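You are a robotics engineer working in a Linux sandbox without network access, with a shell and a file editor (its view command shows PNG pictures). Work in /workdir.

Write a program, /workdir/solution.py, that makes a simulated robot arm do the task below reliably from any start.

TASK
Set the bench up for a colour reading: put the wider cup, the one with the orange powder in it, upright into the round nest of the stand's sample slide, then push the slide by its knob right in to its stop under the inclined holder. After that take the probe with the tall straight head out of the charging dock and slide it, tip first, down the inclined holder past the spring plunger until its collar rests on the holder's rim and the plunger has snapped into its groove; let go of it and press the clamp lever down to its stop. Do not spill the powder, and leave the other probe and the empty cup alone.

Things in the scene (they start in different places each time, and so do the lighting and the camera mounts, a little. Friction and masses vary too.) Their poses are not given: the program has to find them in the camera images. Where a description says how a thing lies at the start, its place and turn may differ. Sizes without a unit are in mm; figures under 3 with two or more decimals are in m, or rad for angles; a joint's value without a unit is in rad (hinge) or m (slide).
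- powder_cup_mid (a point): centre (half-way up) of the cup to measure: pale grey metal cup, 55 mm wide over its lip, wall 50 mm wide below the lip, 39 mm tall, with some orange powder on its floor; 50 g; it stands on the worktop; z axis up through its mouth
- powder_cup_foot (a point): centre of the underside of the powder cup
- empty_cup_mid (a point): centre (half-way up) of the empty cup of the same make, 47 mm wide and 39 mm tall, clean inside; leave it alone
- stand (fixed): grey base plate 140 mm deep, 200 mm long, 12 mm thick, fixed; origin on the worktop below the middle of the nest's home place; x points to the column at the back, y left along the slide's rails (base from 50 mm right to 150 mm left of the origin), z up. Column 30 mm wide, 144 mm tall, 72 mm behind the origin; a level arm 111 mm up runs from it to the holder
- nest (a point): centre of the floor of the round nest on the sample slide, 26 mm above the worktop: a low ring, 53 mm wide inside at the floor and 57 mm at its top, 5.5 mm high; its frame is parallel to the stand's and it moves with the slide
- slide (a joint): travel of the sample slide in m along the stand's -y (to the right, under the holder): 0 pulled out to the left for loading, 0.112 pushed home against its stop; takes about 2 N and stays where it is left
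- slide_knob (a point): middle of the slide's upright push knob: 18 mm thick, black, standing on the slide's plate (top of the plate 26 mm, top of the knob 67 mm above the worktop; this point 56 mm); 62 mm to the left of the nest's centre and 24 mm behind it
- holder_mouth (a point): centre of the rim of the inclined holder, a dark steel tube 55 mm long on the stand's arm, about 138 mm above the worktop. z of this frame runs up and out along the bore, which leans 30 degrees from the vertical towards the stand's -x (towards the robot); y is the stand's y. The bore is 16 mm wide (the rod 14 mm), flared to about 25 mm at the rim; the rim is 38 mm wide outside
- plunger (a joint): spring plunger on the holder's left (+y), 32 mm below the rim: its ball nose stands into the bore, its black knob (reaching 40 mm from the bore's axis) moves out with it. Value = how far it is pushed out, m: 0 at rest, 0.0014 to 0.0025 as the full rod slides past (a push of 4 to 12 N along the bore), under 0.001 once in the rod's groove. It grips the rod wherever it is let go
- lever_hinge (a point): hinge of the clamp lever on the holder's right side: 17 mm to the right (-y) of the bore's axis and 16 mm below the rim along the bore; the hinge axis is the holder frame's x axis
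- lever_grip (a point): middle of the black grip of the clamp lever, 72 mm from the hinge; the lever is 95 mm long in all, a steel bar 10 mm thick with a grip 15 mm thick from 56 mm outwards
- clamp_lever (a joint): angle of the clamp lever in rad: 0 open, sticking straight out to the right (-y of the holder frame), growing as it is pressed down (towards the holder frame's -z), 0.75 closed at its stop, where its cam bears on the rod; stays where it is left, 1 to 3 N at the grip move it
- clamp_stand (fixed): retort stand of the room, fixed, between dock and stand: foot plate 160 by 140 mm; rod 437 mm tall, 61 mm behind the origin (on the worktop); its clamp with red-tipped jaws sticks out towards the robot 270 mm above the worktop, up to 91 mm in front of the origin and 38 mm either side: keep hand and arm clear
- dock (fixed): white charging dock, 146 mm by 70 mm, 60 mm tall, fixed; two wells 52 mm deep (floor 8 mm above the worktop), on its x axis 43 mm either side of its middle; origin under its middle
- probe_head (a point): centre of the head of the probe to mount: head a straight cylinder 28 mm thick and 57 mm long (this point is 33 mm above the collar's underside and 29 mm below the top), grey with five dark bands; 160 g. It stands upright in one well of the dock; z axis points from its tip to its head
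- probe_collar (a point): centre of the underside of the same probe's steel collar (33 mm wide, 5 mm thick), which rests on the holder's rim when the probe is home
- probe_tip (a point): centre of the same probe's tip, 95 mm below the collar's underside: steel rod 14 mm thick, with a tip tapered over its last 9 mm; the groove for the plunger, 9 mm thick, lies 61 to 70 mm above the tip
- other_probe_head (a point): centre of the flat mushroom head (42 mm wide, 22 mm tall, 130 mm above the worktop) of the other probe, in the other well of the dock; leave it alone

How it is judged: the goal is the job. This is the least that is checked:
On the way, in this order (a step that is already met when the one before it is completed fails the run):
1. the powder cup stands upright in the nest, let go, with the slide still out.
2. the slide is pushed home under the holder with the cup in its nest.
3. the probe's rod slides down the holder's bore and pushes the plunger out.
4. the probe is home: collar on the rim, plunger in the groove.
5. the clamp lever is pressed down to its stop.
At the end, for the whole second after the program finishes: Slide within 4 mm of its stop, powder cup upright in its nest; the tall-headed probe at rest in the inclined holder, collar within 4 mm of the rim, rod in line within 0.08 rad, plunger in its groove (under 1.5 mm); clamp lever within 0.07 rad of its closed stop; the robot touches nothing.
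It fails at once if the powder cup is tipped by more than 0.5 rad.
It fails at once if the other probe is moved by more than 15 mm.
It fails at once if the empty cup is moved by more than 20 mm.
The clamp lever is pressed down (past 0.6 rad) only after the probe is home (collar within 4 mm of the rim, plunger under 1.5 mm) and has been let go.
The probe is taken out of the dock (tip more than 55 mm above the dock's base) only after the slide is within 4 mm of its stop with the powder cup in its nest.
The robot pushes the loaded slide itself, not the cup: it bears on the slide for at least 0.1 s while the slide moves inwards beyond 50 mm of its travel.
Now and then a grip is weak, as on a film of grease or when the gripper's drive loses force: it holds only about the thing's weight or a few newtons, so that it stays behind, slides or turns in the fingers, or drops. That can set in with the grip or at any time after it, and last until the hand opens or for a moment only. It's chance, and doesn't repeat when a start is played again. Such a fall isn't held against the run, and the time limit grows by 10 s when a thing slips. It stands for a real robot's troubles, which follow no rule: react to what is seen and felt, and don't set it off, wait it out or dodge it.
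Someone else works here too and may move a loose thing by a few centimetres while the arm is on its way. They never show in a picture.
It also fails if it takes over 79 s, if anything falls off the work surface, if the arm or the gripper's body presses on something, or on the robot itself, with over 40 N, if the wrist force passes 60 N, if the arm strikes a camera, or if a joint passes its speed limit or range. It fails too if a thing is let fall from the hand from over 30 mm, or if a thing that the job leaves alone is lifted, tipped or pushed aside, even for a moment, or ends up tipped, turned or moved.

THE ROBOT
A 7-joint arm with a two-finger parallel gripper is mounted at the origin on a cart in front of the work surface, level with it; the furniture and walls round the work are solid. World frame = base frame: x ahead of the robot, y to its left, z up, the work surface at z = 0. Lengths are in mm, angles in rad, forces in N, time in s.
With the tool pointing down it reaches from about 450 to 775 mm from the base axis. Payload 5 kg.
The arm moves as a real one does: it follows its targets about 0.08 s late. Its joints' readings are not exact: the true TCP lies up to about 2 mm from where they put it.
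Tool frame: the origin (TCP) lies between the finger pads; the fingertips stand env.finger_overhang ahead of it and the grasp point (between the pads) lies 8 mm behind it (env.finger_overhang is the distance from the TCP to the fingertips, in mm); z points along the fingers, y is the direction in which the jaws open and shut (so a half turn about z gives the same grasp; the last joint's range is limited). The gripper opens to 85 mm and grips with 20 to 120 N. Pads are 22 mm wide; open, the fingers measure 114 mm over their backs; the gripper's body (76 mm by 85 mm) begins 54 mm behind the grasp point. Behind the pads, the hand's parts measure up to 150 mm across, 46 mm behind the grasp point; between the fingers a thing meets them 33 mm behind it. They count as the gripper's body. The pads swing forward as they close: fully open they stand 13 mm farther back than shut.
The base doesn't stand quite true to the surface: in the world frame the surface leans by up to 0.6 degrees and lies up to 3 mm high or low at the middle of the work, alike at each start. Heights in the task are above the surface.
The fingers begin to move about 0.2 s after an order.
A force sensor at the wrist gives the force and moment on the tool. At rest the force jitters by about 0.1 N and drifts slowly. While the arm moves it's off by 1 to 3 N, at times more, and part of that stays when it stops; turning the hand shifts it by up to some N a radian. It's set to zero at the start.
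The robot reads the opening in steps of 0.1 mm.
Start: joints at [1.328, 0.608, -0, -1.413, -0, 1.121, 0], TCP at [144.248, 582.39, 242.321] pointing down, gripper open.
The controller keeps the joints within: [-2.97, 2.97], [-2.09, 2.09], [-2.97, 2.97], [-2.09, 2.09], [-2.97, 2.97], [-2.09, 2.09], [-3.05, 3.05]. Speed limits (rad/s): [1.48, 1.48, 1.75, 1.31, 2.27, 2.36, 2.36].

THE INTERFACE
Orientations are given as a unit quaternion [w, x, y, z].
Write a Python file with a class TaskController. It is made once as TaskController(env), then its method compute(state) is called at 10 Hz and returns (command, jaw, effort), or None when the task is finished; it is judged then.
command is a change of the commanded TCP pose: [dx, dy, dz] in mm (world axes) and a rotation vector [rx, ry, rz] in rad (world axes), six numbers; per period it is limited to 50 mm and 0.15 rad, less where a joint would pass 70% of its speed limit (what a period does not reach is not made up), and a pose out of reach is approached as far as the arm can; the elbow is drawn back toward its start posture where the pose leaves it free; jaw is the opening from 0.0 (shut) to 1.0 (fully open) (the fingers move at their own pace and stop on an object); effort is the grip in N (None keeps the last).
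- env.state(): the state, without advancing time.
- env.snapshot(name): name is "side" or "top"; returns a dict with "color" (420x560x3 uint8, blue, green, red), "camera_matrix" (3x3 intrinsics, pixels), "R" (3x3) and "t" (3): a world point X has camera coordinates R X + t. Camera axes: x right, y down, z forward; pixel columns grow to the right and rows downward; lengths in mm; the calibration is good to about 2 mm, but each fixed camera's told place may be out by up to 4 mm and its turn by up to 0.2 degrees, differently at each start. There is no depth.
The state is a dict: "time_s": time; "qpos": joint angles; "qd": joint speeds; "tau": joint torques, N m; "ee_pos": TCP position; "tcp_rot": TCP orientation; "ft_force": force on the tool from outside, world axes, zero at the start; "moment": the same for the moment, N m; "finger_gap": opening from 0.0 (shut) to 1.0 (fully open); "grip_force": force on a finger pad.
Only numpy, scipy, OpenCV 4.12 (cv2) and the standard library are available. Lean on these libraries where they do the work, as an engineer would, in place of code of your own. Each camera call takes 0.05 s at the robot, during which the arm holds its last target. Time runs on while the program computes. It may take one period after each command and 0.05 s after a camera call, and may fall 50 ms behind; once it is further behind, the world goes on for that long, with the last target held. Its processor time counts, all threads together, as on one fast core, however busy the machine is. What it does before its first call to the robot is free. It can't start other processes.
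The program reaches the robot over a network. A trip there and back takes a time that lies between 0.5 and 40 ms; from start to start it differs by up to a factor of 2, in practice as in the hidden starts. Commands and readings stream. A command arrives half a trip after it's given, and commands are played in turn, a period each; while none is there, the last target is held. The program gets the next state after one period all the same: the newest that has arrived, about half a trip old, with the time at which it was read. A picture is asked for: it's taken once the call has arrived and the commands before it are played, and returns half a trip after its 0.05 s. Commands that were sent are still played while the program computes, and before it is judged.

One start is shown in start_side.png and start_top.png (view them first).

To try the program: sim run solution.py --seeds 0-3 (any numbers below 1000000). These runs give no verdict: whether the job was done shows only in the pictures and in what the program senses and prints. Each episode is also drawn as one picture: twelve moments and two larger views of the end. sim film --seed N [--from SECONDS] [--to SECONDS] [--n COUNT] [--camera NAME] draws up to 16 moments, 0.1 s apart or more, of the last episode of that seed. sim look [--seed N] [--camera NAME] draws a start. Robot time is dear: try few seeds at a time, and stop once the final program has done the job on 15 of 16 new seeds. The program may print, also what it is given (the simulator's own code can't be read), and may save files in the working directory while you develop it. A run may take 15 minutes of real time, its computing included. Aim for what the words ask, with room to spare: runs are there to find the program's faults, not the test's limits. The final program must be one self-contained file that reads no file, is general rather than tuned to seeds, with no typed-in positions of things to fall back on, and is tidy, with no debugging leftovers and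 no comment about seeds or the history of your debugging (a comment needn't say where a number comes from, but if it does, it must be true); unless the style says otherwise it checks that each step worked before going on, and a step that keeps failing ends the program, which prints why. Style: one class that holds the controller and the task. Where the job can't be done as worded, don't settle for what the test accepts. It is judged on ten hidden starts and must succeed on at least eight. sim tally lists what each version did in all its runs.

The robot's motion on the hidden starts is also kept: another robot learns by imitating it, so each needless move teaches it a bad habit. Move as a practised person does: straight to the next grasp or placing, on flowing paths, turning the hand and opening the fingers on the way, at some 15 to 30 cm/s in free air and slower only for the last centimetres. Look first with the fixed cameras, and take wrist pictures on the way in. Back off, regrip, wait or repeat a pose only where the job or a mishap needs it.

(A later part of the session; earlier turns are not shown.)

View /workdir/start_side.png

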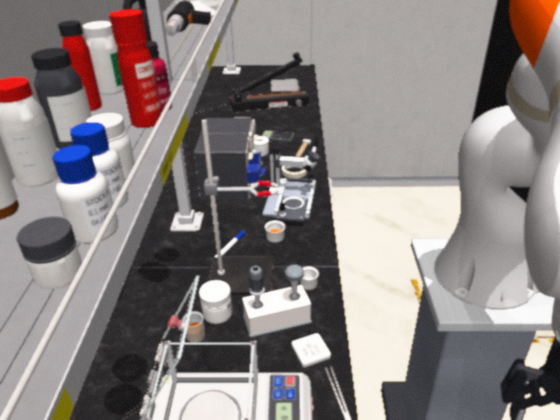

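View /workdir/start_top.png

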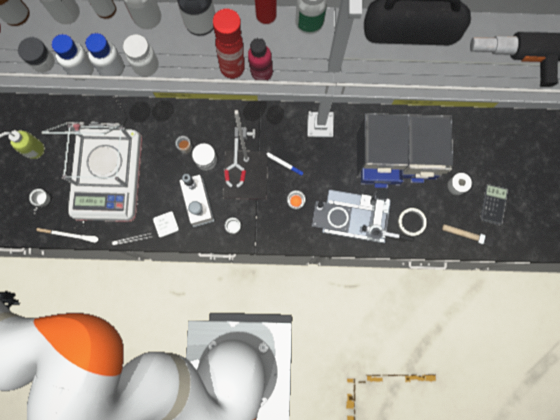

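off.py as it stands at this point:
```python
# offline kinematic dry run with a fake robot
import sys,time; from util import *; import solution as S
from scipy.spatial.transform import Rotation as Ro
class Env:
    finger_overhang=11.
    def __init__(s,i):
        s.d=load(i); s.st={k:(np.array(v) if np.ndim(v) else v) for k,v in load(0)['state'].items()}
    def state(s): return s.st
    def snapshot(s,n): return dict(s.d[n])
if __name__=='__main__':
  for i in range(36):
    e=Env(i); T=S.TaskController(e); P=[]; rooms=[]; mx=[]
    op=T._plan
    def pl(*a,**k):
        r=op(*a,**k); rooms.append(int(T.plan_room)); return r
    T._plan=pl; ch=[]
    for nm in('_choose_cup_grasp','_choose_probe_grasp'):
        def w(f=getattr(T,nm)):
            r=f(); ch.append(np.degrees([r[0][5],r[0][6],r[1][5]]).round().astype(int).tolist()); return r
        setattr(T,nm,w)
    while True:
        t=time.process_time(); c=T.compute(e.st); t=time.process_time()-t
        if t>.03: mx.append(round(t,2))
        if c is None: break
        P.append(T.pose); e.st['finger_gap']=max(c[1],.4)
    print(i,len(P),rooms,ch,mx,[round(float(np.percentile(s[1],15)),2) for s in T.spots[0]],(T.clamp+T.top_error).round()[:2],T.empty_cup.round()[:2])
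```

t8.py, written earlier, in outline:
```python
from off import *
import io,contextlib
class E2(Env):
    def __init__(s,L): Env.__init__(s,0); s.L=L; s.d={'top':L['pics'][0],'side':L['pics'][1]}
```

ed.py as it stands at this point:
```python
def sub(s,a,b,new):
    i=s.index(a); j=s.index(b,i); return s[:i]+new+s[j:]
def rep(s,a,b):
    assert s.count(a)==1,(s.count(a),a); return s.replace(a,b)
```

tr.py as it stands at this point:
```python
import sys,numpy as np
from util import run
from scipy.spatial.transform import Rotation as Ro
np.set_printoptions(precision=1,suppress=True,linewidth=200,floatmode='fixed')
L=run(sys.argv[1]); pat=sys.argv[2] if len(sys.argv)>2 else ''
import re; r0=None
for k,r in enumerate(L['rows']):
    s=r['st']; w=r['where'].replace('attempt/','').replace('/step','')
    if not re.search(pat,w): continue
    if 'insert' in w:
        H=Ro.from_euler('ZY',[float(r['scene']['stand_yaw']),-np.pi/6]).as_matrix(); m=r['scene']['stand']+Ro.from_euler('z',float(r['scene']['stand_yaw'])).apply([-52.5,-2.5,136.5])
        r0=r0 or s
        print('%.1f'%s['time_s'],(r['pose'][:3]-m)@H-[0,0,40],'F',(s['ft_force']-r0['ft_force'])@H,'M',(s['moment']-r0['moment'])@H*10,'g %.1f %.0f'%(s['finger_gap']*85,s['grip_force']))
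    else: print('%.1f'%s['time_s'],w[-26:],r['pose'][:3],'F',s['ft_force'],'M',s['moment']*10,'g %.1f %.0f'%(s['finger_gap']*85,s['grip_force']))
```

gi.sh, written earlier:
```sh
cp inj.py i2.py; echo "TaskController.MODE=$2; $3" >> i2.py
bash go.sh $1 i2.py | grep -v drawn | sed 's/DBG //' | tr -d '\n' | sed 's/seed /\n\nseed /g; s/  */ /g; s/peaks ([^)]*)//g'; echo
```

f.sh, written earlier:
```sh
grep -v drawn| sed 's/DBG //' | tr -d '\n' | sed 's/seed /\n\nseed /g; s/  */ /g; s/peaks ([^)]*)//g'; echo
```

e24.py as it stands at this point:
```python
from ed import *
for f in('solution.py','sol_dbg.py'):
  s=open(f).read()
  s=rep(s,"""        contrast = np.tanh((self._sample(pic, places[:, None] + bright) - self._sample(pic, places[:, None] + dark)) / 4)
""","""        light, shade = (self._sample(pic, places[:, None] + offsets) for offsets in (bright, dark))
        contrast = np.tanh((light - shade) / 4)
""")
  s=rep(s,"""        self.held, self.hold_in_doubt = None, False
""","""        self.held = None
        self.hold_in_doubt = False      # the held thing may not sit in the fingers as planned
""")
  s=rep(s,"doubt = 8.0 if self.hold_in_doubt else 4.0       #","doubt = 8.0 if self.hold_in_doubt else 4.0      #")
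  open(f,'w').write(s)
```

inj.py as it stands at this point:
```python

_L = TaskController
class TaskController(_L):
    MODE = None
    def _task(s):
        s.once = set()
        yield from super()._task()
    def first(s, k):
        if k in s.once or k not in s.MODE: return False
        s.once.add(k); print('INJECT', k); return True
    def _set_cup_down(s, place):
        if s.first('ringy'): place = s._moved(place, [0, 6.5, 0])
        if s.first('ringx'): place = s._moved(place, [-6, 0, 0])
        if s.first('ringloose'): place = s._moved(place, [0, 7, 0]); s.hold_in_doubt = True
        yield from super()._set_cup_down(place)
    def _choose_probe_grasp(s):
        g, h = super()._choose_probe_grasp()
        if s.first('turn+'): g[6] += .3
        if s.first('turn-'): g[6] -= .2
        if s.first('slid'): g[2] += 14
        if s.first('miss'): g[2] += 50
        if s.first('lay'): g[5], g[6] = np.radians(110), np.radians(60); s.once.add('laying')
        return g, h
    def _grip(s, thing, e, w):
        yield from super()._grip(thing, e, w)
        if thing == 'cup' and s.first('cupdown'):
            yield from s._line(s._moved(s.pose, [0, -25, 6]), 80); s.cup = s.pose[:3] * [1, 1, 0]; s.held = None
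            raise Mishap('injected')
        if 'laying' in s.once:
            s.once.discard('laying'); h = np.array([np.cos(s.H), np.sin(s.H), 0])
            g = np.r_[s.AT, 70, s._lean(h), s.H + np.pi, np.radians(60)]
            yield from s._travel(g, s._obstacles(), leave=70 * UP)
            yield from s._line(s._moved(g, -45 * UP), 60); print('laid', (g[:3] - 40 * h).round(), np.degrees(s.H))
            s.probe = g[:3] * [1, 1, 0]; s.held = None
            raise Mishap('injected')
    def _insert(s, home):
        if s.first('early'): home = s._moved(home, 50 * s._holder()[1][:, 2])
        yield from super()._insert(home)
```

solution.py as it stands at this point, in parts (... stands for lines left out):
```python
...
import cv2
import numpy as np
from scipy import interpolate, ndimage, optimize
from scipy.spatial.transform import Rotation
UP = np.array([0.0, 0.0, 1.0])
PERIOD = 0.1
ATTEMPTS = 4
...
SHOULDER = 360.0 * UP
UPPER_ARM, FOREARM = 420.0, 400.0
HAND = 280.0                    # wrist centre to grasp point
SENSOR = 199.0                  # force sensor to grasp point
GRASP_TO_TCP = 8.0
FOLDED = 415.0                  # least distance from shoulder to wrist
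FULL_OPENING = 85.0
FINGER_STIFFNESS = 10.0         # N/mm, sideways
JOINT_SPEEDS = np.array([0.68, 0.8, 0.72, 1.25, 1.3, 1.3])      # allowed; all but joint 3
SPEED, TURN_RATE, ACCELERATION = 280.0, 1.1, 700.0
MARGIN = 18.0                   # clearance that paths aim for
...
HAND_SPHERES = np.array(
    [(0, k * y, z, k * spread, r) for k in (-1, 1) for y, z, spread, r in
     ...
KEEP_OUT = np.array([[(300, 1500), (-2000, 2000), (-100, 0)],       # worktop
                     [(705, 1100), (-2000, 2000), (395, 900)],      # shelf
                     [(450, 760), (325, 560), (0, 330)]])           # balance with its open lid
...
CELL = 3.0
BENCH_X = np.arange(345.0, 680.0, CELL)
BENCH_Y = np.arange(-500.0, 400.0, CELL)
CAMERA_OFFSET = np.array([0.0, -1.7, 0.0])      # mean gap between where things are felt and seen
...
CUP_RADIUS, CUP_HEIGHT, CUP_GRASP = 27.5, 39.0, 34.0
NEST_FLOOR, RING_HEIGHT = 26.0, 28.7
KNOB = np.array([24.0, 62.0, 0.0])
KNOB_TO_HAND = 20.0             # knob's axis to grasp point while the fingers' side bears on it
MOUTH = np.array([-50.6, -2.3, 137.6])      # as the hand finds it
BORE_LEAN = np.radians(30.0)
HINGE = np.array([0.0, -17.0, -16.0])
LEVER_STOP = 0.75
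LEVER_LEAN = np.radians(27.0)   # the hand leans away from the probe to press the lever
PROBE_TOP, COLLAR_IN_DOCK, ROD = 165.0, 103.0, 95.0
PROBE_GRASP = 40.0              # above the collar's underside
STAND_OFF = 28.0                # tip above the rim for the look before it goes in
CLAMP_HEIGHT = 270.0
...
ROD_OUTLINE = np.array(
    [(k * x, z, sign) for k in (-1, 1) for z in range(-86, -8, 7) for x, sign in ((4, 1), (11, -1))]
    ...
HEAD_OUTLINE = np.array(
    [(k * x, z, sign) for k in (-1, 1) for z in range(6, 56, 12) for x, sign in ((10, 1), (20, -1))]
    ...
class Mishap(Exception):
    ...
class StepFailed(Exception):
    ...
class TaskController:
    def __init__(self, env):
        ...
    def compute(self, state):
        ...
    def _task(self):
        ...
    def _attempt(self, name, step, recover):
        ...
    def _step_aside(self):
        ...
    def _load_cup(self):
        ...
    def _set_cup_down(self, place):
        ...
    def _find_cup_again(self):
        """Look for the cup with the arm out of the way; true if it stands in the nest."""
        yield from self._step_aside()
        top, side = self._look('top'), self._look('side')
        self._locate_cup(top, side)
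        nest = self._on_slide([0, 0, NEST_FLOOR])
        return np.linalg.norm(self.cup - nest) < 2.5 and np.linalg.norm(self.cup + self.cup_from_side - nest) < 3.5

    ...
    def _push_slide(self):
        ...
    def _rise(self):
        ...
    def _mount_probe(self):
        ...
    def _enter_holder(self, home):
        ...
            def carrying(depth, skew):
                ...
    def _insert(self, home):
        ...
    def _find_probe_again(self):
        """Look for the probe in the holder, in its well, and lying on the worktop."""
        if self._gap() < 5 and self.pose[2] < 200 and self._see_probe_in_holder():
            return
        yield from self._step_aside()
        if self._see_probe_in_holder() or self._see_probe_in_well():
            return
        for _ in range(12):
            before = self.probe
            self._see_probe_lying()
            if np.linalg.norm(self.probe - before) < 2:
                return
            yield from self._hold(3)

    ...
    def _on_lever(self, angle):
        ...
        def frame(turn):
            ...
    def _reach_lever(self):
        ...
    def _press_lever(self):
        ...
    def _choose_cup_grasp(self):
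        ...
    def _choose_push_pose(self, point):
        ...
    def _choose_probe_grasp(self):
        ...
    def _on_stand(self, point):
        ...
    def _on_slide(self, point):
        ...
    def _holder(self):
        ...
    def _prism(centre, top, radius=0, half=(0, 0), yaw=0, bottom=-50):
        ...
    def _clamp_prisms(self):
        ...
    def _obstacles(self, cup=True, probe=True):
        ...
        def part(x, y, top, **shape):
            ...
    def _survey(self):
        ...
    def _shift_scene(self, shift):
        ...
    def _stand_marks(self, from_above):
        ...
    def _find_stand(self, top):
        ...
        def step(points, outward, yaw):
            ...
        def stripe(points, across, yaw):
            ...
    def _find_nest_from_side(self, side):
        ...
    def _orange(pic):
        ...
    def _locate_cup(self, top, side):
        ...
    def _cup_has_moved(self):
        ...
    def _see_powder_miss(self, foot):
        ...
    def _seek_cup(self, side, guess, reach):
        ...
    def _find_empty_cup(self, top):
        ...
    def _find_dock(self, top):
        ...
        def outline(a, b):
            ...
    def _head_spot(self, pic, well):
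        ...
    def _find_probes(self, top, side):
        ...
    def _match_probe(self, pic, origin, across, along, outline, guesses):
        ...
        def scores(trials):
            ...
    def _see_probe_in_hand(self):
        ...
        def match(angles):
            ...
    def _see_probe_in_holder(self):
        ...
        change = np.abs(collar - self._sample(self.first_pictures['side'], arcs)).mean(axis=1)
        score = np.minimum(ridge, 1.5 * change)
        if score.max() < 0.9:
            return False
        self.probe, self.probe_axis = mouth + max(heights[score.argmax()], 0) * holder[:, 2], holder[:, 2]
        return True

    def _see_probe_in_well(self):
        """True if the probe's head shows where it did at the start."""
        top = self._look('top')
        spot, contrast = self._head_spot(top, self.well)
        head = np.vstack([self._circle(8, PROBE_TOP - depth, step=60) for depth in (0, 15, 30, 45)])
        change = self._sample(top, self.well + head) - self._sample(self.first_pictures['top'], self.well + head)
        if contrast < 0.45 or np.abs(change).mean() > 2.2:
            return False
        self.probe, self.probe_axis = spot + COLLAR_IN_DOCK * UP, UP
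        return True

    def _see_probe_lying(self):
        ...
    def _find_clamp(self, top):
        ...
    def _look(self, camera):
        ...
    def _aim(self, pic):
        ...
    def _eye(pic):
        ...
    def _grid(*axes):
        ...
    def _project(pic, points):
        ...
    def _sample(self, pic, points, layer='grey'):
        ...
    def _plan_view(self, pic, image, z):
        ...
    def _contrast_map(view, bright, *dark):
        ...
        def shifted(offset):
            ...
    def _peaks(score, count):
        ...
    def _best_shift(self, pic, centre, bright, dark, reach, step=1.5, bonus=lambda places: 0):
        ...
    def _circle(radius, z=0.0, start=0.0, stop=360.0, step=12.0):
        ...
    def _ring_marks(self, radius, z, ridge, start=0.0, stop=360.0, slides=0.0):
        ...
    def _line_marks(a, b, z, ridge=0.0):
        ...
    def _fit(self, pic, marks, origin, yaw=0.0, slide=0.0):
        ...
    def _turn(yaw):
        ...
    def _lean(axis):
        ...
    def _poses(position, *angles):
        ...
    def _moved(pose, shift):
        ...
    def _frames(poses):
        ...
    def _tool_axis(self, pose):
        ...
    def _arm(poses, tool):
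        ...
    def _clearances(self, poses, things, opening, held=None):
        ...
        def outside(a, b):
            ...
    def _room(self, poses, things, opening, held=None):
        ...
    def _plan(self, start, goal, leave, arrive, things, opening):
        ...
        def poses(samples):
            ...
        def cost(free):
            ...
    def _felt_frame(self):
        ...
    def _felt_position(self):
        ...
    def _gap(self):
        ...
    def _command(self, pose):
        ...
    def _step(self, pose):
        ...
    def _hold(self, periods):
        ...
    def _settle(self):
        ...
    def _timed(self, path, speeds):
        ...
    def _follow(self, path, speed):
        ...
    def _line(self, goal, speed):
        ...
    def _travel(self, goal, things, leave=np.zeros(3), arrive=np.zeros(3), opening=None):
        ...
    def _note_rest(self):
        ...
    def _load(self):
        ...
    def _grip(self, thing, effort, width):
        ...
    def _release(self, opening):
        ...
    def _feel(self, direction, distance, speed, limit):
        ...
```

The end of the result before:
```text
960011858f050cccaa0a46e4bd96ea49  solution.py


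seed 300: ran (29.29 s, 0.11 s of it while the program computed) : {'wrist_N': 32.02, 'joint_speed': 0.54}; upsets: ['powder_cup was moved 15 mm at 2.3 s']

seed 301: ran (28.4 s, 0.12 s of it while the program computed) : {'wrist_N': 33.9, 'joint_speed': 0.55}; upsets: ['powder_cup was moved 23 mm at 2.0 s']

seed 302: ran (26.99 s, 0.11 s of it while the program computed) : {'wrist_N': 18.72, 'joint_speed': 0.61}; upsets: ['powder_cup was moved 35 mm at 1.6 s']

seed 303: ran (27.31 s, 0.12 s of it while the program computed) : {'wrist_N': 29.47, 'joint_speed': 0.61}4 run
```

```bash
cd /workdir && sim run solution.py --seeds 304-307 | bash f.sh
```

```text


seed 304: ran (27.71 s, 0.33 s of it while the program computed) : {'wrist_N': 32.8, 'joint_speed': 0.55}

seed 305: ran (36.33 s, 0.12 s of it while the program computed) : {'wrist_N': 32.92, 'joint_speed': 0.54}; upsets: ['powder_cup was moved 32 mm at 2.7 s'] printed: While mounting the probe: the probe has left the fingers

seed 306: ran (27.97 s, 0.09 s of it while the program computed) : {'wrist_N': 22.23, 'joint_speed': 0.54}; upsets: ['powder_cup was moved 31 mm at 2.3 s']

seed 307: ran (27.09 s, 0.11 s of it while the program computed) : {'wrist_N': 31.97, 'joint_speed': 0.57}4 run
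```

```bash
cd /workdir && ls pics/film_*_305.png; cp $(ls pics/film_*_305.png|tail -1) pics/a.png; sim run solution.py --seeds 308-311 | bash f.sh
```

View /workdir/pics/a.png

```text
pics/film_149_305.png


seed 308: ran (27.74 s, 0.07 s of it while the program computed) : {'wrist_N': 25.55, 'joint_speed': 0.54}; upsets: ['powder_cup was moved 21 mm at 2.6 s']

seed 309: ran (28.0 s, 0.11 s of it while the program computed) : {'wrist_N': 35.48, 'joint_speed': 0.54}

seed 310: ran (34.59 s, 0.09 s of it while the program computed) : {'wrist_N': 23.5, 'joint_speed': 0.55} printed: While mounting the probe: the probe has left the fingers

seed 311: ran (27.62 s, 0.23 s of it while the program computed) : {'wrist_N': 30.66, 'joint_speed': 0.59}4 run
```

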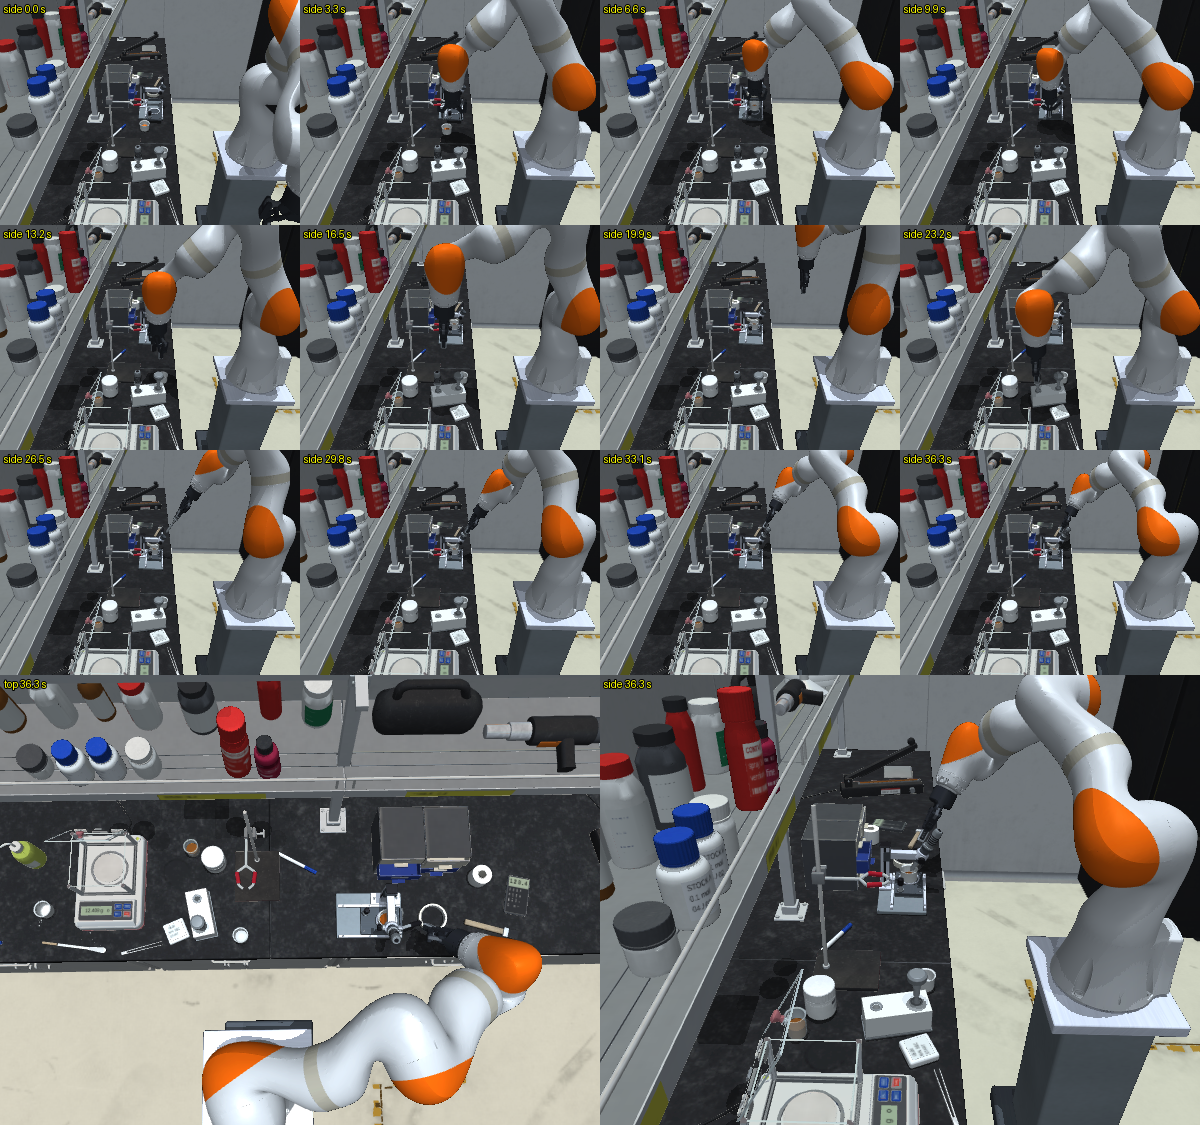

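```bash
cd /workdir && cat > t27.py <<'E'
from off import *
from t8 import setup
A=[];B=[]
for sd in list(range(3,11))+list(range(12,21))+[23]+list(range(36,43))+[107,209,222,225,233,234,247]:
  L,e,T=setup(sd); p0=T.first_pictures['side']; w0=T._head_spot(p0,T.well)[0]
  pts=T.well+T._grid([-8,-4,0,4,8],[0],np.arange(92,174,3))
  def f(p):
    e.d['side']=p; q=T._look('side'); a=T._sample(p0,pts)
    return max(np.corrcoef(a,T._sample(q,pts+[dx,0,dz]))[0,1] for dx in(-2,0,2) for dz in(-2,0,2))
  P=[p for p in L['pics'] if p['cam']=='side']
  A+=[f(P[1]),f(P[2])]; B+=[f(P[-1])]
print(np.sort(A).round(2).tolist()); print(np.sort(B).round(2).tolist())
E
python t27.py
```

```text
[0.73, 0.76, 0.81, 0.82, 0.84, 0.85, 0.89, 0.91, 0.94, 0.96, 0.97, 0.97, 0.97, 0.97, 0.98, 0.98, 0.98, 0.98, 0.98, 0.98, 0.98, 0.98, 0.98, 0.98, 0.98, 0.98, 0.98, 0.98, 0.98, 0.98, 0.98, 0.98, 0.98, 0.98, 0.99, 0.99, 0.99, 0.99, 0.99, 0.99, 0.99, 0.99, 0.99, 0.99, 0.99, 0.99, 0.99, 0.99, 0.99, 0.99, 0.99, 0.99, 0.99, 0.99, 0.99, 0.99, 0.99, 0.99, 0.99, 0.99, 0.99, 0.99, 1.0, 1.0]
[-0.09, -0.03, 0.24, 0.33, 0.34, 0.34, 0.36, 0.36, 0.36, 0.37, 0.37, 0.39, 0.4, 0.41, 0.43, 0.43, 0.43, 0.44, 0.44, 0.46, 0.48, 0.49, 0.5, 0.51, 0.56, 0.56, 0.58, 0.61, 0.65, 0.68, 0.69, 0.82]
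```

```bash
cd /workdir && cp solution.py sol_f2.py && cat > e29.py <<'E'
from ed import *
for f in('solution.py','sol_dbg.py'):
  s=open(f).read()
  s=rep(s,"""        yield from self._step_aside()
        if self._see_probe_in_holder() or""","""        if self.probe[2] == 0:      # it slipped from the fingers, perhaps without leaving the dock
            yield from self._release(52)
            if self._probe_stayed_in_dock():
                self.probe, self.probe_axis = self.well + COLLAR_IN_DOCK * UP, UP
                return
        yield from self._step_aside()
        if self._see_probe_in_holder() or""")
  s=rep(s,"    def _see_probe_in_well(self):",'''    def _probe_stayed_in_dock(self):
        """True if the side camera shows the same pattern of head, collar and rod as at the start."""
        side = self._look('side')
        points = self.well + self._grid(np.arange(-8, 9, 4), [0], np.arange(92, 174, 3))
        first = self._sample(self.first_pictures['side'], points)
        return any(np.corrcoef(first, self._sample(side, points + shift))[0, 1] > 0.78
                   for shift in self._grid([-2, 0, 2], [0], [-2, 0, 2]))

    def _see_probe_in_well(self):''')
  s=rep(s,'''"""True if the probe's head shows where it did at the start."""''','''"""True if, from above, the probe's head shows where it did at the start."""''')
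  open(f,'w').write(s)
s=open('inj.py').read()
s=rep(s,"        yield from super()._grip(thing, e, w)\n","""        if thing == 'probe' and s.first('stay'):
            s.opening = 36; yield from s._hold(5); s.held, s.held_width, s.z0 = thing, w, s.pose[2]; return
        yield from super()._grip(thing, e, w)
""")
s+="""    def _step(s, pose):
        if getattr(s, 'z0', None) and s.pose[2] > s.z0 + 30: s.opening = 0; s.z0 = None
        yield from super()._step(pose)
"""
open('inj.py','w').write(s)
E
python e29.py; SRC=sol_dbg.py bash gi.sh 310 "['stay']"; python tr.py 310 mount_probe\|again | sed -n '18,62p'
```

```text


seed 310: ran (29.79 s, 0.14 s of it while the program computed) : {'wrist_N': 23.52, 'joint_speed': 0.55} printed: side-top [-4.3 1.9 0. ] cup score 1.22 room 17.0 relook [ 0.1 -0. 0. ] 0.72 room 16.0 powder 371.0 nest miss [4.2 0.8 0. ] False touch [-0. 0. 0.4] room 7.0 stop -1.2 probe grasp [15. 5. 1.] room 16.0 INJECT stay room 17.0 While mounting the probe: the probe has left the fingers probe grasp [0. 5. 1.] room 24.0 room 17.0 in hand [([-0.9, -2.9, 0.0], 0.59), ([-1.9, -3.2, -1.3], 0.59)] slid -2.9 home [-1.6 -0.1 0.7] 16 0 False room 5.0 collar 0.5 1.65 lever -0.81 run
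12.4 task/mount_probe/travel [489.1 121.0 193.9] F [-0.2 -2.0 -0.3] M [ 0.6 -0.5 -0.6] g 52.0 0
12.5 task/mount_probe/travel [499.8 134.7 200.6] F [-1.6 -2.0  0.1] M [ 0.7 -0.6 -0.5] g 52.0 0
12.6 task/mount_probe/travel [507.8 144.3 202.3] F [ 0.1  0.5 -0.2] M [ 0.7 -0.9 -0.6] g 52.0 0
12.7 task/mount_probe/travel [511.4 149.0 197.2] F [-0.0 -1.2  0.6] M [ 0.7 -1.1 -0.6] g 52.0 0
12.8 task/mount_probe/travel [510.8 149.3 184.7] F [ 1.1 -1.0  0.7] M [ 0.7 -1.3 -0.7] g 52.0 0
12.9 task/mount_probe/travel [509.6 148.9 170.3] F [ 1.1 -0.7  0.8] M [ 0.6 -1.3 -0.8] g 52.0 0
13.0 task/mount_probe/travel [508.4 148.6 156.0] F [-0.3 -1.8  0.0] M [ 0.3 -1.0 -0.6] g 52.0 0
13.1 task/mount_probe/travel [507.6 148.4 146.3] F [ 0.6 -2.3  0.5] M [ 0.3 -1.0 -0.7] g 52.0 0
13.2 task/mount_probe/travel [507.3 148.3 143.0] F [-0.1 -2.0 -1.1] M [ 0.3 -0.9 -0.5] g 52.0 0
13.3 task/mount_probe/grip/hold [507.3 148.3 143.0] F [ 0.2 -3.0 -0.7] M [ 0.3 -1.0 -0.6] g 52.0 0
13.4 task/mount_probe/grip/hold [507.3 148.3 143.0] F [-0.1 -1.8 -0.5] M [ 0.3 -1.0 -0.7] g 52.0 0
13.5 task/mount_probe/grip/hold [507.3 148.3 143.0] F [-0.1 -1.9  0.2] M [ 0.3 -1.0 -0.7] g 52.0 0
13.6 task/mount_probe/grip/hold [507.3 148.3 143.0] F [-0.2 -2.2 -0.0] M [ 0.3 -1.1 -0.7] g 40.1 0
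13.7 task/mount_probe/grip/hold [507.3 148.3 143.0] F [-0.2 -2.2  0.1] M [ 0.3 -1.0 -0.8] g 36.0 0
13.8 task/mount_probe/travel [507.3 148.3 146.5] F [-0.2 -2.1  0.2] M [ 0.3 -1.0 -0.7] g 36.0 0
13.9 task/mount_probe/travel [507.3 148.3 156.8] F [ 0.2 -1.9 -0.4] M [ 0.3 -1.0 -0.7] g 36.0 0
14.0 task/mount_probe/travel [507.3 148.3 173.0] F [-0.0 -1.8 -1.4] M [ 0.2 -0.9 -0.6] g 36.0 0
14.1 task/mount_probe/travel [507.3 148.3 189.9] F [-0.3 -1.6 -1.2] M [ 0.1 -0.9 -0.6] g 36.0 0
14.2 task/mount_probe/travel [507.3 148.3 206.6] F [-0.2 -1.7 -0.3] M [ 0.2 -1.0 -0.7] g 36.0 0
14.3 task/mount_probe/travel [505.6 144.6 219.5] F [-0.3 -1.5 -0.1] M [-0.0 -0.8 -0.7] g 36.0 0
14.4 task/mount_probe/travel [499.6 130.6 230.5] F [ 0.4 -0.9  0.5] M [ 0.6 -1.1 -0.7] g 36.0 0
14.5 task/mount_probe/travel [490.3 108.6 239.6] F [1.5 0.0 0.6] M [ 1.2 -1.2 -0.7] g 24.0 0
14.6 k/find_probe_again/release [490.3 108.6 239.6] F [ 1.6 -1.1 -1.3] M [ 0.9 -1.0 -0.6] g 9.1 0
14.7 d_probe_again/release/hold [490.3 108.6 239.6] F [-2.1 -5.9  1.6] M [-1.8  0.4 -0.6] g 0.0 0
14.8 d_probe_again/release/hold [490.3 108.6 239.6] F [ 0.1 -2.3 -0.2] M [ 0.0 -0.4 -0.7] g 0.0 0
14.9 d_probe_again/release/hold [490.3 108.6 239.6] F [ 0.1 -1.9 -0.4] M [ 0.1 -0.4 -0.8] g 12.0 0
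15.0 task/mount_probe/travel [490.5 108.7 242.8] F [ 0.3 -2.0 -0.2] M [ 0.2 -0.5 -0.7] g 26.9 0
15.2 task/mount_probe/travel [490.9 108.9 251.3] F [ 0.1 -2.1 -0.9] M [ 0.2 -0.5 -0.8] g 51.1 0
15.2 task/mount_probe/travel [492.3 110.8 255.8] F [-0.0 -2.4 -1.2] M [ 0.3 -0.5 -0.7] g 52.0 0
15.3 task/mount_probe/travel [495.0 115.6 252.0] F [ 0.0 -2.3  0.6] M [ 0.1 -0.5 -0.8] g 52.0 0
15.4 task/mount_probe/travel [499.1 123.0 242.5] F [ 0.2 -2.6  1.6] M [-0.1 -0.5 -0.8] g 52.0 0
15.6 task/mount_probe/travel [504.5 133.0 228.1] F [-0.3 -2.6  1.8] M [-0.0 -0.5 -0.8] g 52.0 0
15.7 task/mount_probe/travel [509.8 143.0 211.9] F [-0.6 -2.2  0.7] M [-0.0 -0.6 -0.9] g 52.0 0
15.8 task/mount_probe/travel [511.9 148.0 197.7] F [ 0.1 -3.2 -0.5] M [ 0.1 -0.8 -0.9] g 52.0 0
15.8 task/mount_probe/travel [510.8 148.3 183.4] F [ 0.2 -1.5 -0.6] M [ 0.6 -1.3 -1.0] g 52.0 0
15.9 task/mount_probe/travel [509.6 148.3 169.3] F [ 0.9 -1.7  0.4] M [ 0.4 -1.4 -1.1] g 52.0 0
16.1 task/mount_probe/travel [508.4 148.3 155.4] F [-0.5 -2.4  0.6] M [ 0.2 -1.1 -0.9] g 52.0 0
16.1 task/mount_probe/travel [507.6 148.3 146.2] F [-0.4 -2.0  0.6] M [ 0.0 -1.1 -1.1] g 52.0 0
16.2 task/mount_probe/travel [507.3 148.3 143.0] F [-0.5 -2.0 -0.7] M [-0.1 -0.9 -1.0] g 52.0 0
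16.4 mount_probe/grip/grip/hold [507.3 148.3 143.0] F [-0.5 -3.0 -0.4] M [-0.0 -0.9 -1.0] g 52.0 0
16.4 mount_probe/grip/grip/hold [507.3 148.3 143.0] F [-0.1 -2.4 -0.6] M [-0.0 -1.0 -1.0] g 52.0 0
16.6 mount_probe/grip/grip/hold [507.3 148.3 143.0] F [-0.1 -2.2 -0.1] M [-0.0 -0.9 -1.0] g 52.0 0
16.6 mount_probe/grip/grip/hold [507.3 148.3 143.0] F [ 0.1 -2.1 -0.2] M [-0.0 -1.0 -1.0] g 40.0 0
16.8 task/mount_probe/travel [507.3 148.3 146.5] F [ 0.4 -3.3  3.0] M [-2.0 -0.7 -0.9] g 27.0 26
16.9 task/mount_probe/travel [507.3 148.3 156.6] F [ 0.2 -2.9 -2.0] M [-1.2 -1.8 -0.8] g 27.0 25
```

```bash
cd /workdir && grep -v "^ *print('DBG" sol_dbg.py | diff - solution.py && awk 'length>120{print FNR": "length}' solution.py; md5sum solution.py; sim run solution.py --seeds 400-403 | bash f.sh;  sim run solution.py --seeds 404-407 | bash f.sh
```

```text
33fad4c8dd0e2ee257b3ed97169eb47f  solution.py


seed 400: ran (26.48 s, 0.29 s of it while the program computed) : {'wrist_N': 30.01, 'joint_speed': 0.65}

seed 401: ran (27.42 s, 0.12 s of it while the program computed) : {'wrist_N': 34.14, 'joint_speed': 0.55}; upsets: ['powder_cup was moved 19 mm at 2.6 s']

seed 402: ran (27.46 s, 0.28 s of it while the program computed) : {'wrist_N': 32.73, 'joint_speed': 0.6}; upsets: ['powder_cup was moved 20 mm at 2.1 s']

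seed 403: ran (26.37 s, 0.28 s of it while the program computed) : {'wrist_N': 29.8, 'joint_speed': 0.55}; upsets: ['powder_cup was moved 28 mm at 2.3 s']4 run


seed 404: ran (29.82 s, 0.05 s of it while the program computed) : {'wrist_N': 28.45, 'joint_speed': 0.55}; upsets: ['powder_cup was moved 27 mm at 2.7 s']

seed 405: ran (26.55 s, 0.26 s of it while the program computed) : {'wrist_N': 28.63, 'joint_speed': 0.61}

seed 406: ran (28.01 s, 0.05 s of it while the program computed) : {'wrist_N': 30.45, 'joint_speed': 0.55}

seed 407: ran (27.65 s, 0.06 s of it while the program computed) : {'wrist_N': 23.5, 'joint_speed': 0.55}4 run
```

```bash
cd /workdir && sim run solution.py --seeds 408-411 | bash f.sh
```

```text


seed 408: ran (36.41 s, 0.06 s of it while the program computed) : {'wrist_N': 29.98, 'joint_speed': 0.54}; upsets: ['powder_cup was moved 26 mm at 2.0 s'] printed: While loading the cup: the cup was not felt to reach the nest's floor

seed 409: ran (27.77 s, 0.17 s of it while the program computed) : {'wrist_N': 33.8, 'joint_speed': 0.55}

seed 410: ran (27.86 s, 0.1 s of it while the program computed) : {'wrist_N': 29.96, 'joint_speed': 0.59}

seed 411: ran (27.87 s, 0.17 s of it while the program computed) : {'wrist_N': 20.84, 'joint_speed': 0.55}; upsets: ['powder_cup was moved 29 mm at 2.6 s']4 run
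```

```bash
cd /workdir && sim run solution.py --seeds 412-415 | bash f.sh; python - <<'E'
import cv2,glob,numpy as np,os
T=[]
for sd in range(400,416):
    im=cv2.imread(max(glob.glob(f'pics/film_*_{sd}.png'),key=os.path.getmtime))
    a=cv2.resize(im[870:990,290:450],None,fx=2.4,fy=2.4,interpolation=cv2.INTER_CUBIC)
    b=cv2.resize(im[805:925,865:965],None,fx=2.4,fy=2.4,interpolation=cv2.INTER_CUBIC)
    t=np.hstack([a,b]); cv2.putText(t,str(sd),(3,18),0,.6,(0,255,255),2); T.append(t)
T+=[T[0]*0]*2
cv2.imwrite('pics/a.png',np.vstack([np.hstack(T[k:k+3]) for k in range(0,18,3)]))
E
cp $(ls -t pics/film_*_408.png|head -1) pics/b.png
```

View /workdir/pics/a.png

View /workdir/pics/b.png

```text


seed 412: ran (27.42 s, 0.12 s of it while the program computed) : {'wrist_N': 24.63, 'joint_speed': 0.65}

seed 413: ran (27.45 s, 0.06 s of it while the program computed) : {'wrist_N': 23.83, 'joint_speed': 0.62}; upsets: ['powder_cup was moved 29 mm at 2.1 s']

seed 414: ran (31.27 s, 0.38 s of it while the program computed) : {'wrist_N': 17.88, 'joint_speed': 0.59} printed: While loading the cup: the cup was not felt to reach the nest's floor

seed 415: ran (28.22 s, 0.14 s of it while the program computed) : {'wrist_N': 32.5, 'joint_speed': 0.55}4 run
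```

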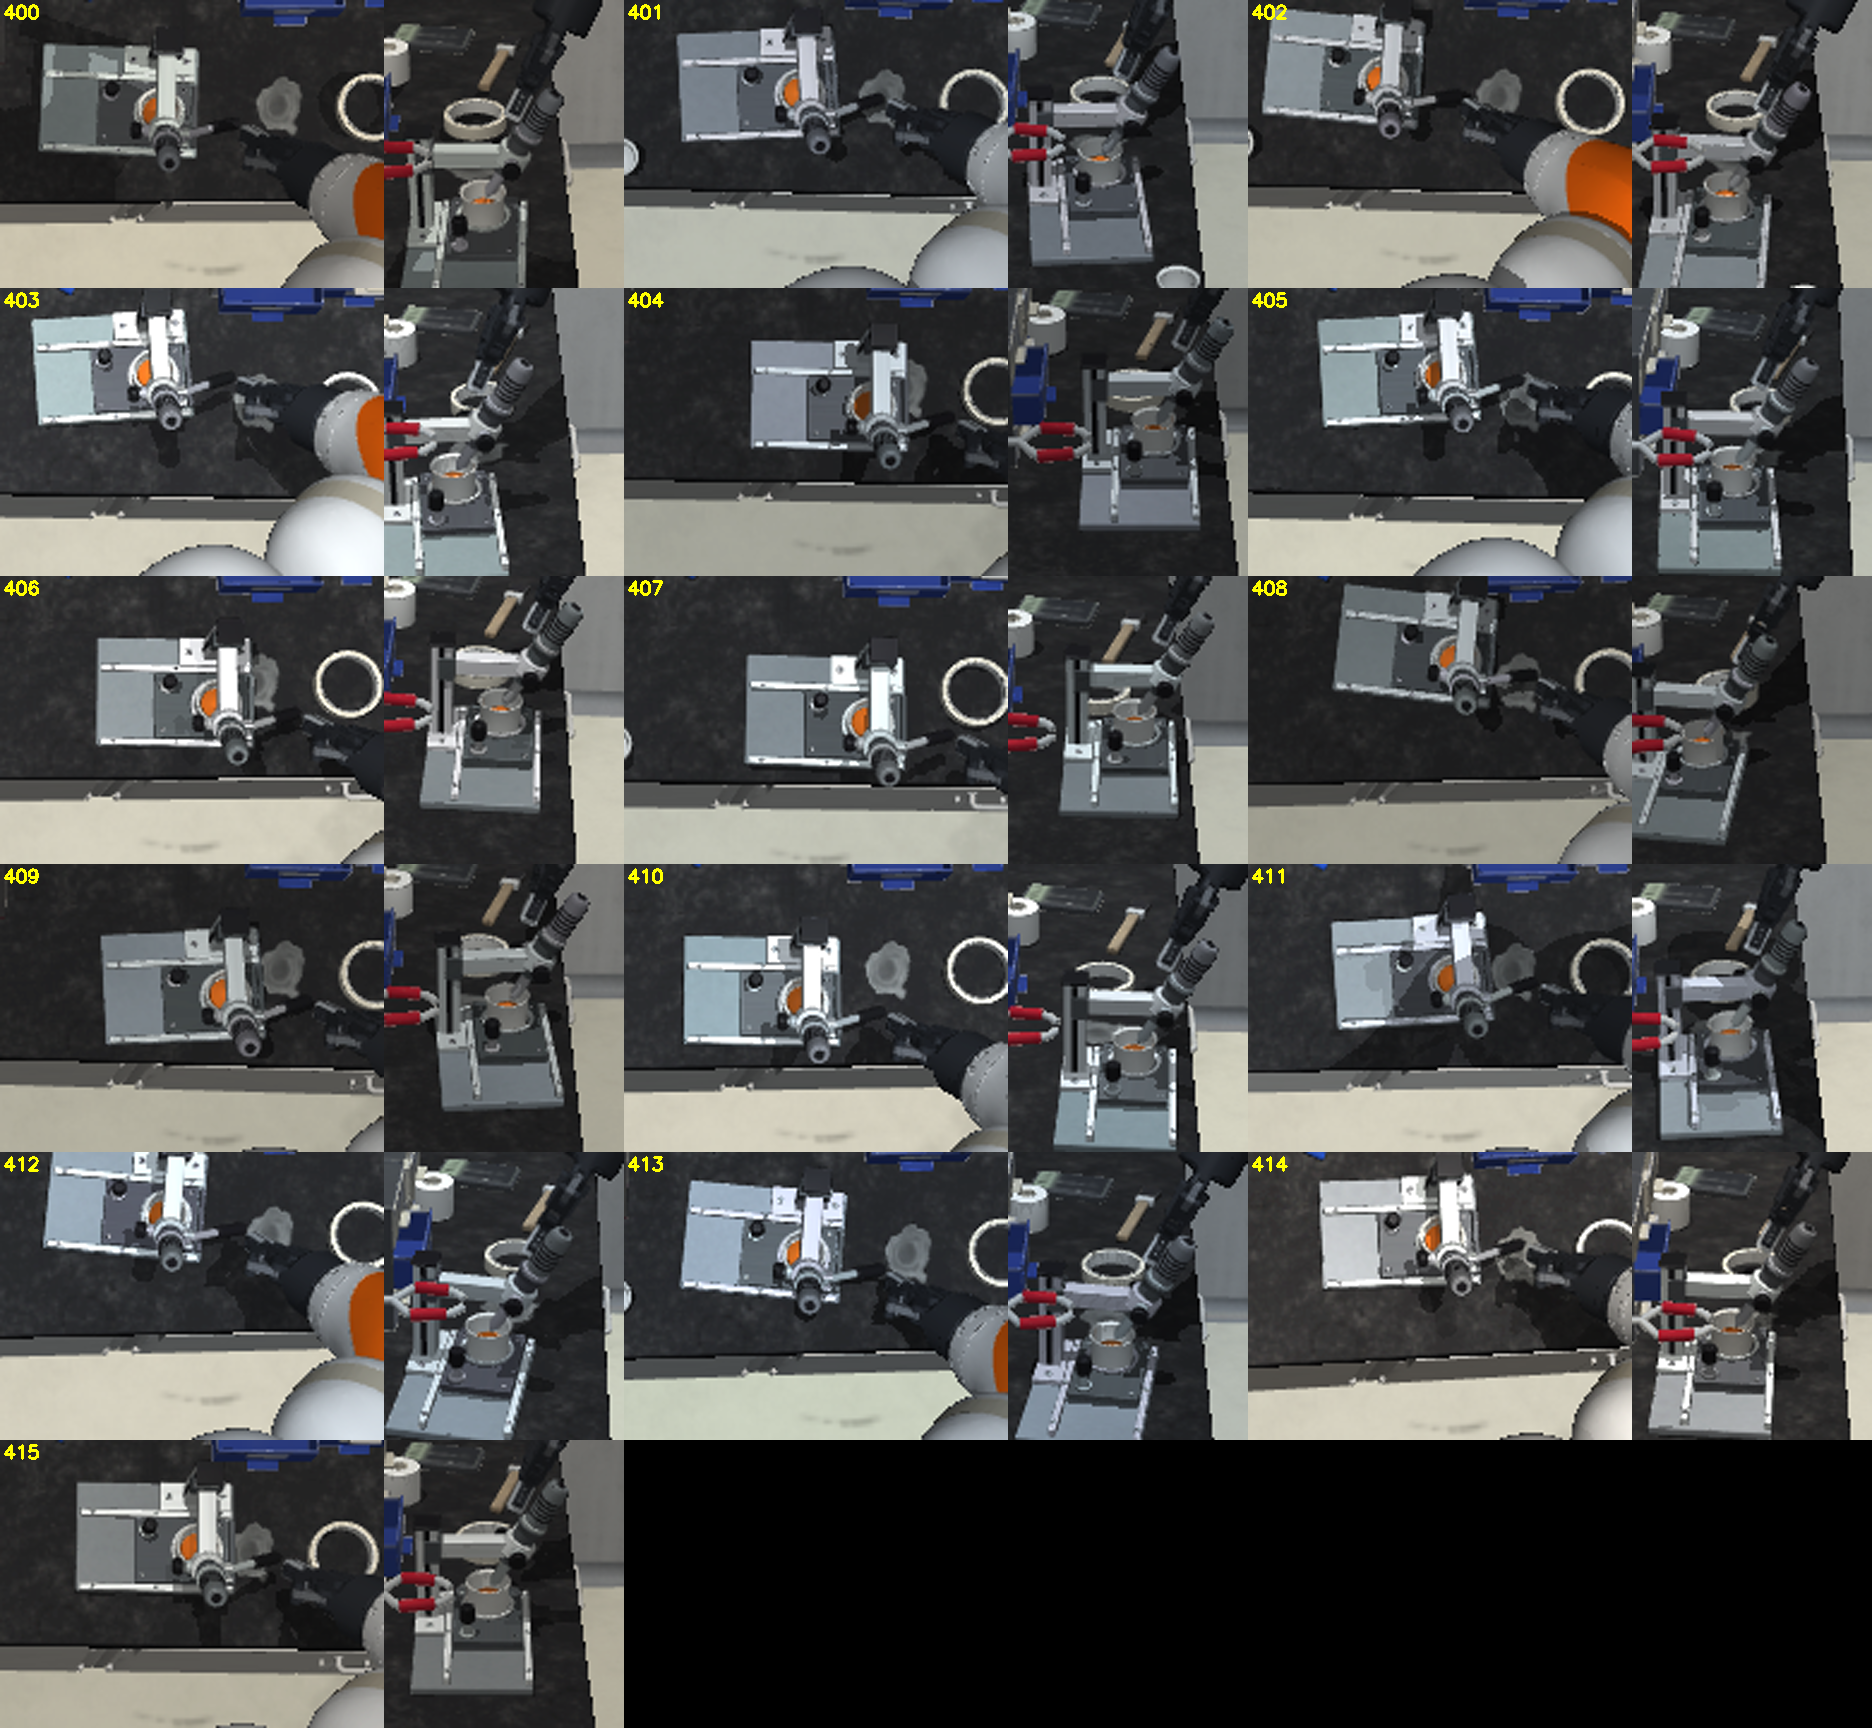

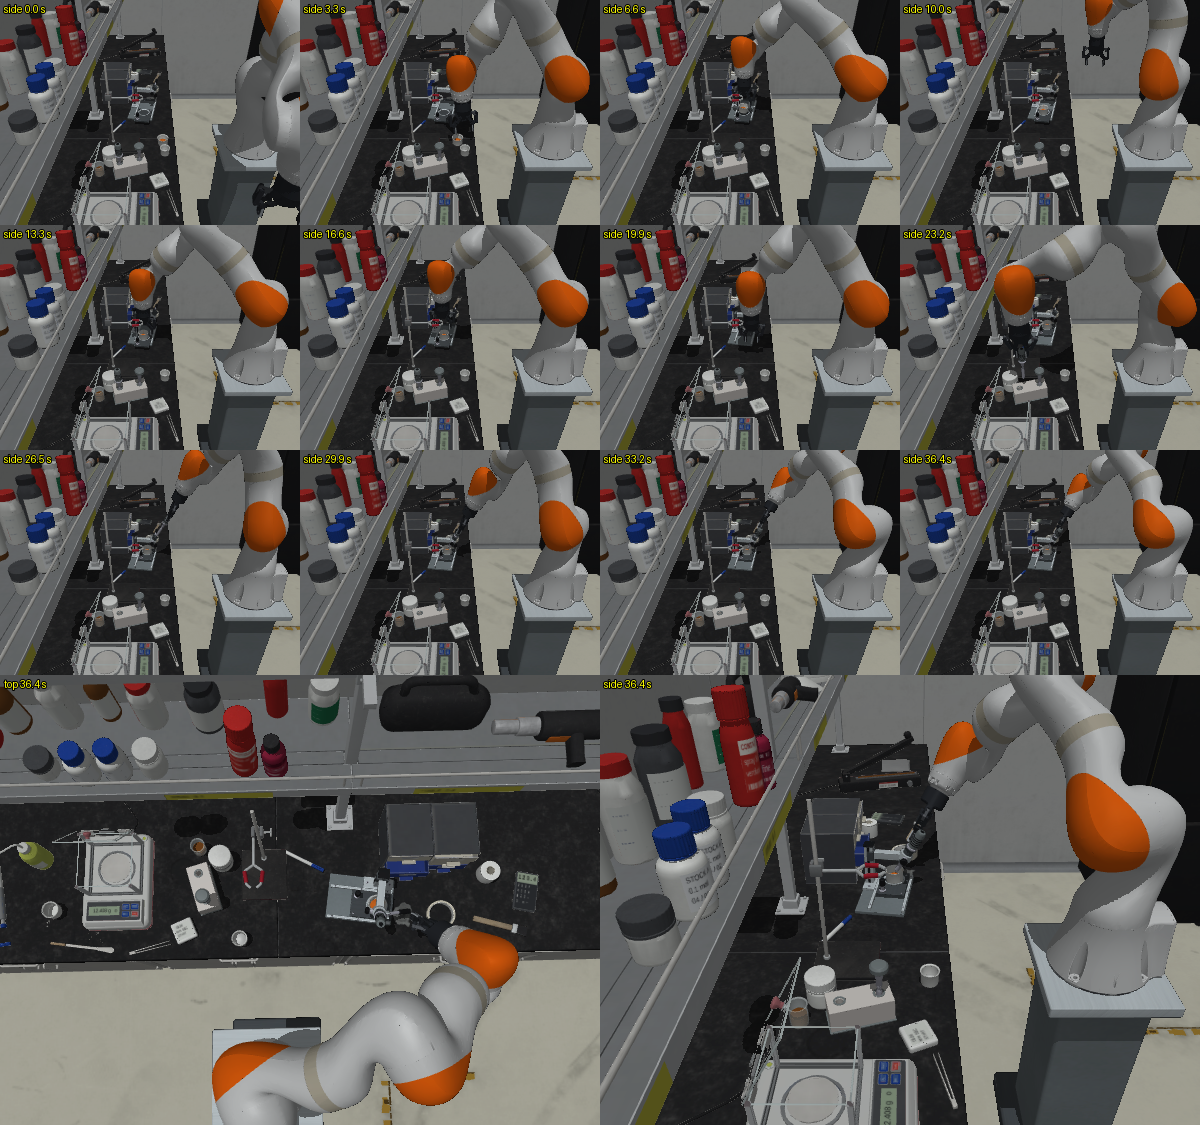

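```bash
cd /workdir && sim tally | tail -22; md5sum solution.py; grep -n "DBG\|seed\|open(" solution.py; sed -n 1,12p solution.py; wc -l solution.py
```

```text
versions 1-15: 113 runs
version 16, dev.py: 1 runs, on seeds 22; peak wrist force 38 N, highest fall 10 mm, largest shift of a thing to be left alone 2 mm
version 17, dev.py: 1 runs, on seeds 1; peak wrist force 29 N, highest fall 0 mm, largest shift of a thing to be left alone 2 mm
version 18, dev.py: 1 runs, on seeds 1; peak wrist force 25 N, highest fall 0 mm, largest shift of a thing to be left alone 2 mm
version 19, dev.py: 4 runs, on seeds 36-39; peak wrist force 33 N, highest fall 0 mm, largest shift of a thing to be left alone 2 mm
version 20, dev.py: 4 runs, on seeds 37,40-42; peak wrist force 30 N, highest fall 0 mm, largest shift of a thing to be left alone 2 mm
version 21, solution.py: 8 runs, on seeds 100-107; peak wrist force 60 N, highest fall 0 mm, largest shift of a thing to be left alone 2 mm
version 22, dev.py: 1 runs, on seeds 107; peak wrist force 60 N, highest fall 0 mm, largest shift of a thing to be left alone 2 mm
version 23, dev.py: 4 runs, on seeds 107,225,233-234; peak wrist force 39 N, highest fall 0 mm, largest shift of a thing to be left alone 2 mm
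version 24, dev.py: 4 runs, on seeds 209,222,225,247; peak wrist force 33 N, highest fall 0 mm, largest shift of a thing to be left alone 2 mm
version 25, solution.py: 12 runs, on seeds 300-311; peak wrist force 36 N, highest fall 28 mm, largest shift of a thing to be left alone 2 mm
version 26, dev.py: 1 runs, on seeds 310; peak wrist force 24 N, highest fall 0 mm, largest shift of a thing to be left alone 2 mm
version 27, solution.py as it stands: 16 runs, on seeds 400-415; peak wrist force 34 N, highest fall 0 mm, largest shift of a thing to be left alone 2 mm
33fad4c8dd0e2ee257b3ed97169eb47f  solution.py
"""Set the bench up for a colour reading: load the cup, push the slide, mount and clamp the probe.

Lengths are in mm.  A hand pose is [x, y, z, lean_x, lean_y, yaw, pitch]: the grasp point, the lean
of the held thing from the vertical (a rotation vector), its turn about its own axis, and the
tilt of the hand against it about the jaw axis.
"""
import cv2
import numpy as np
from scipy import interpolate, ndimage, optimize
from scipy.spatial.transform import Rotation

UP = np.array([0.0, 0.0, 1.0])
1079 solution.py
```

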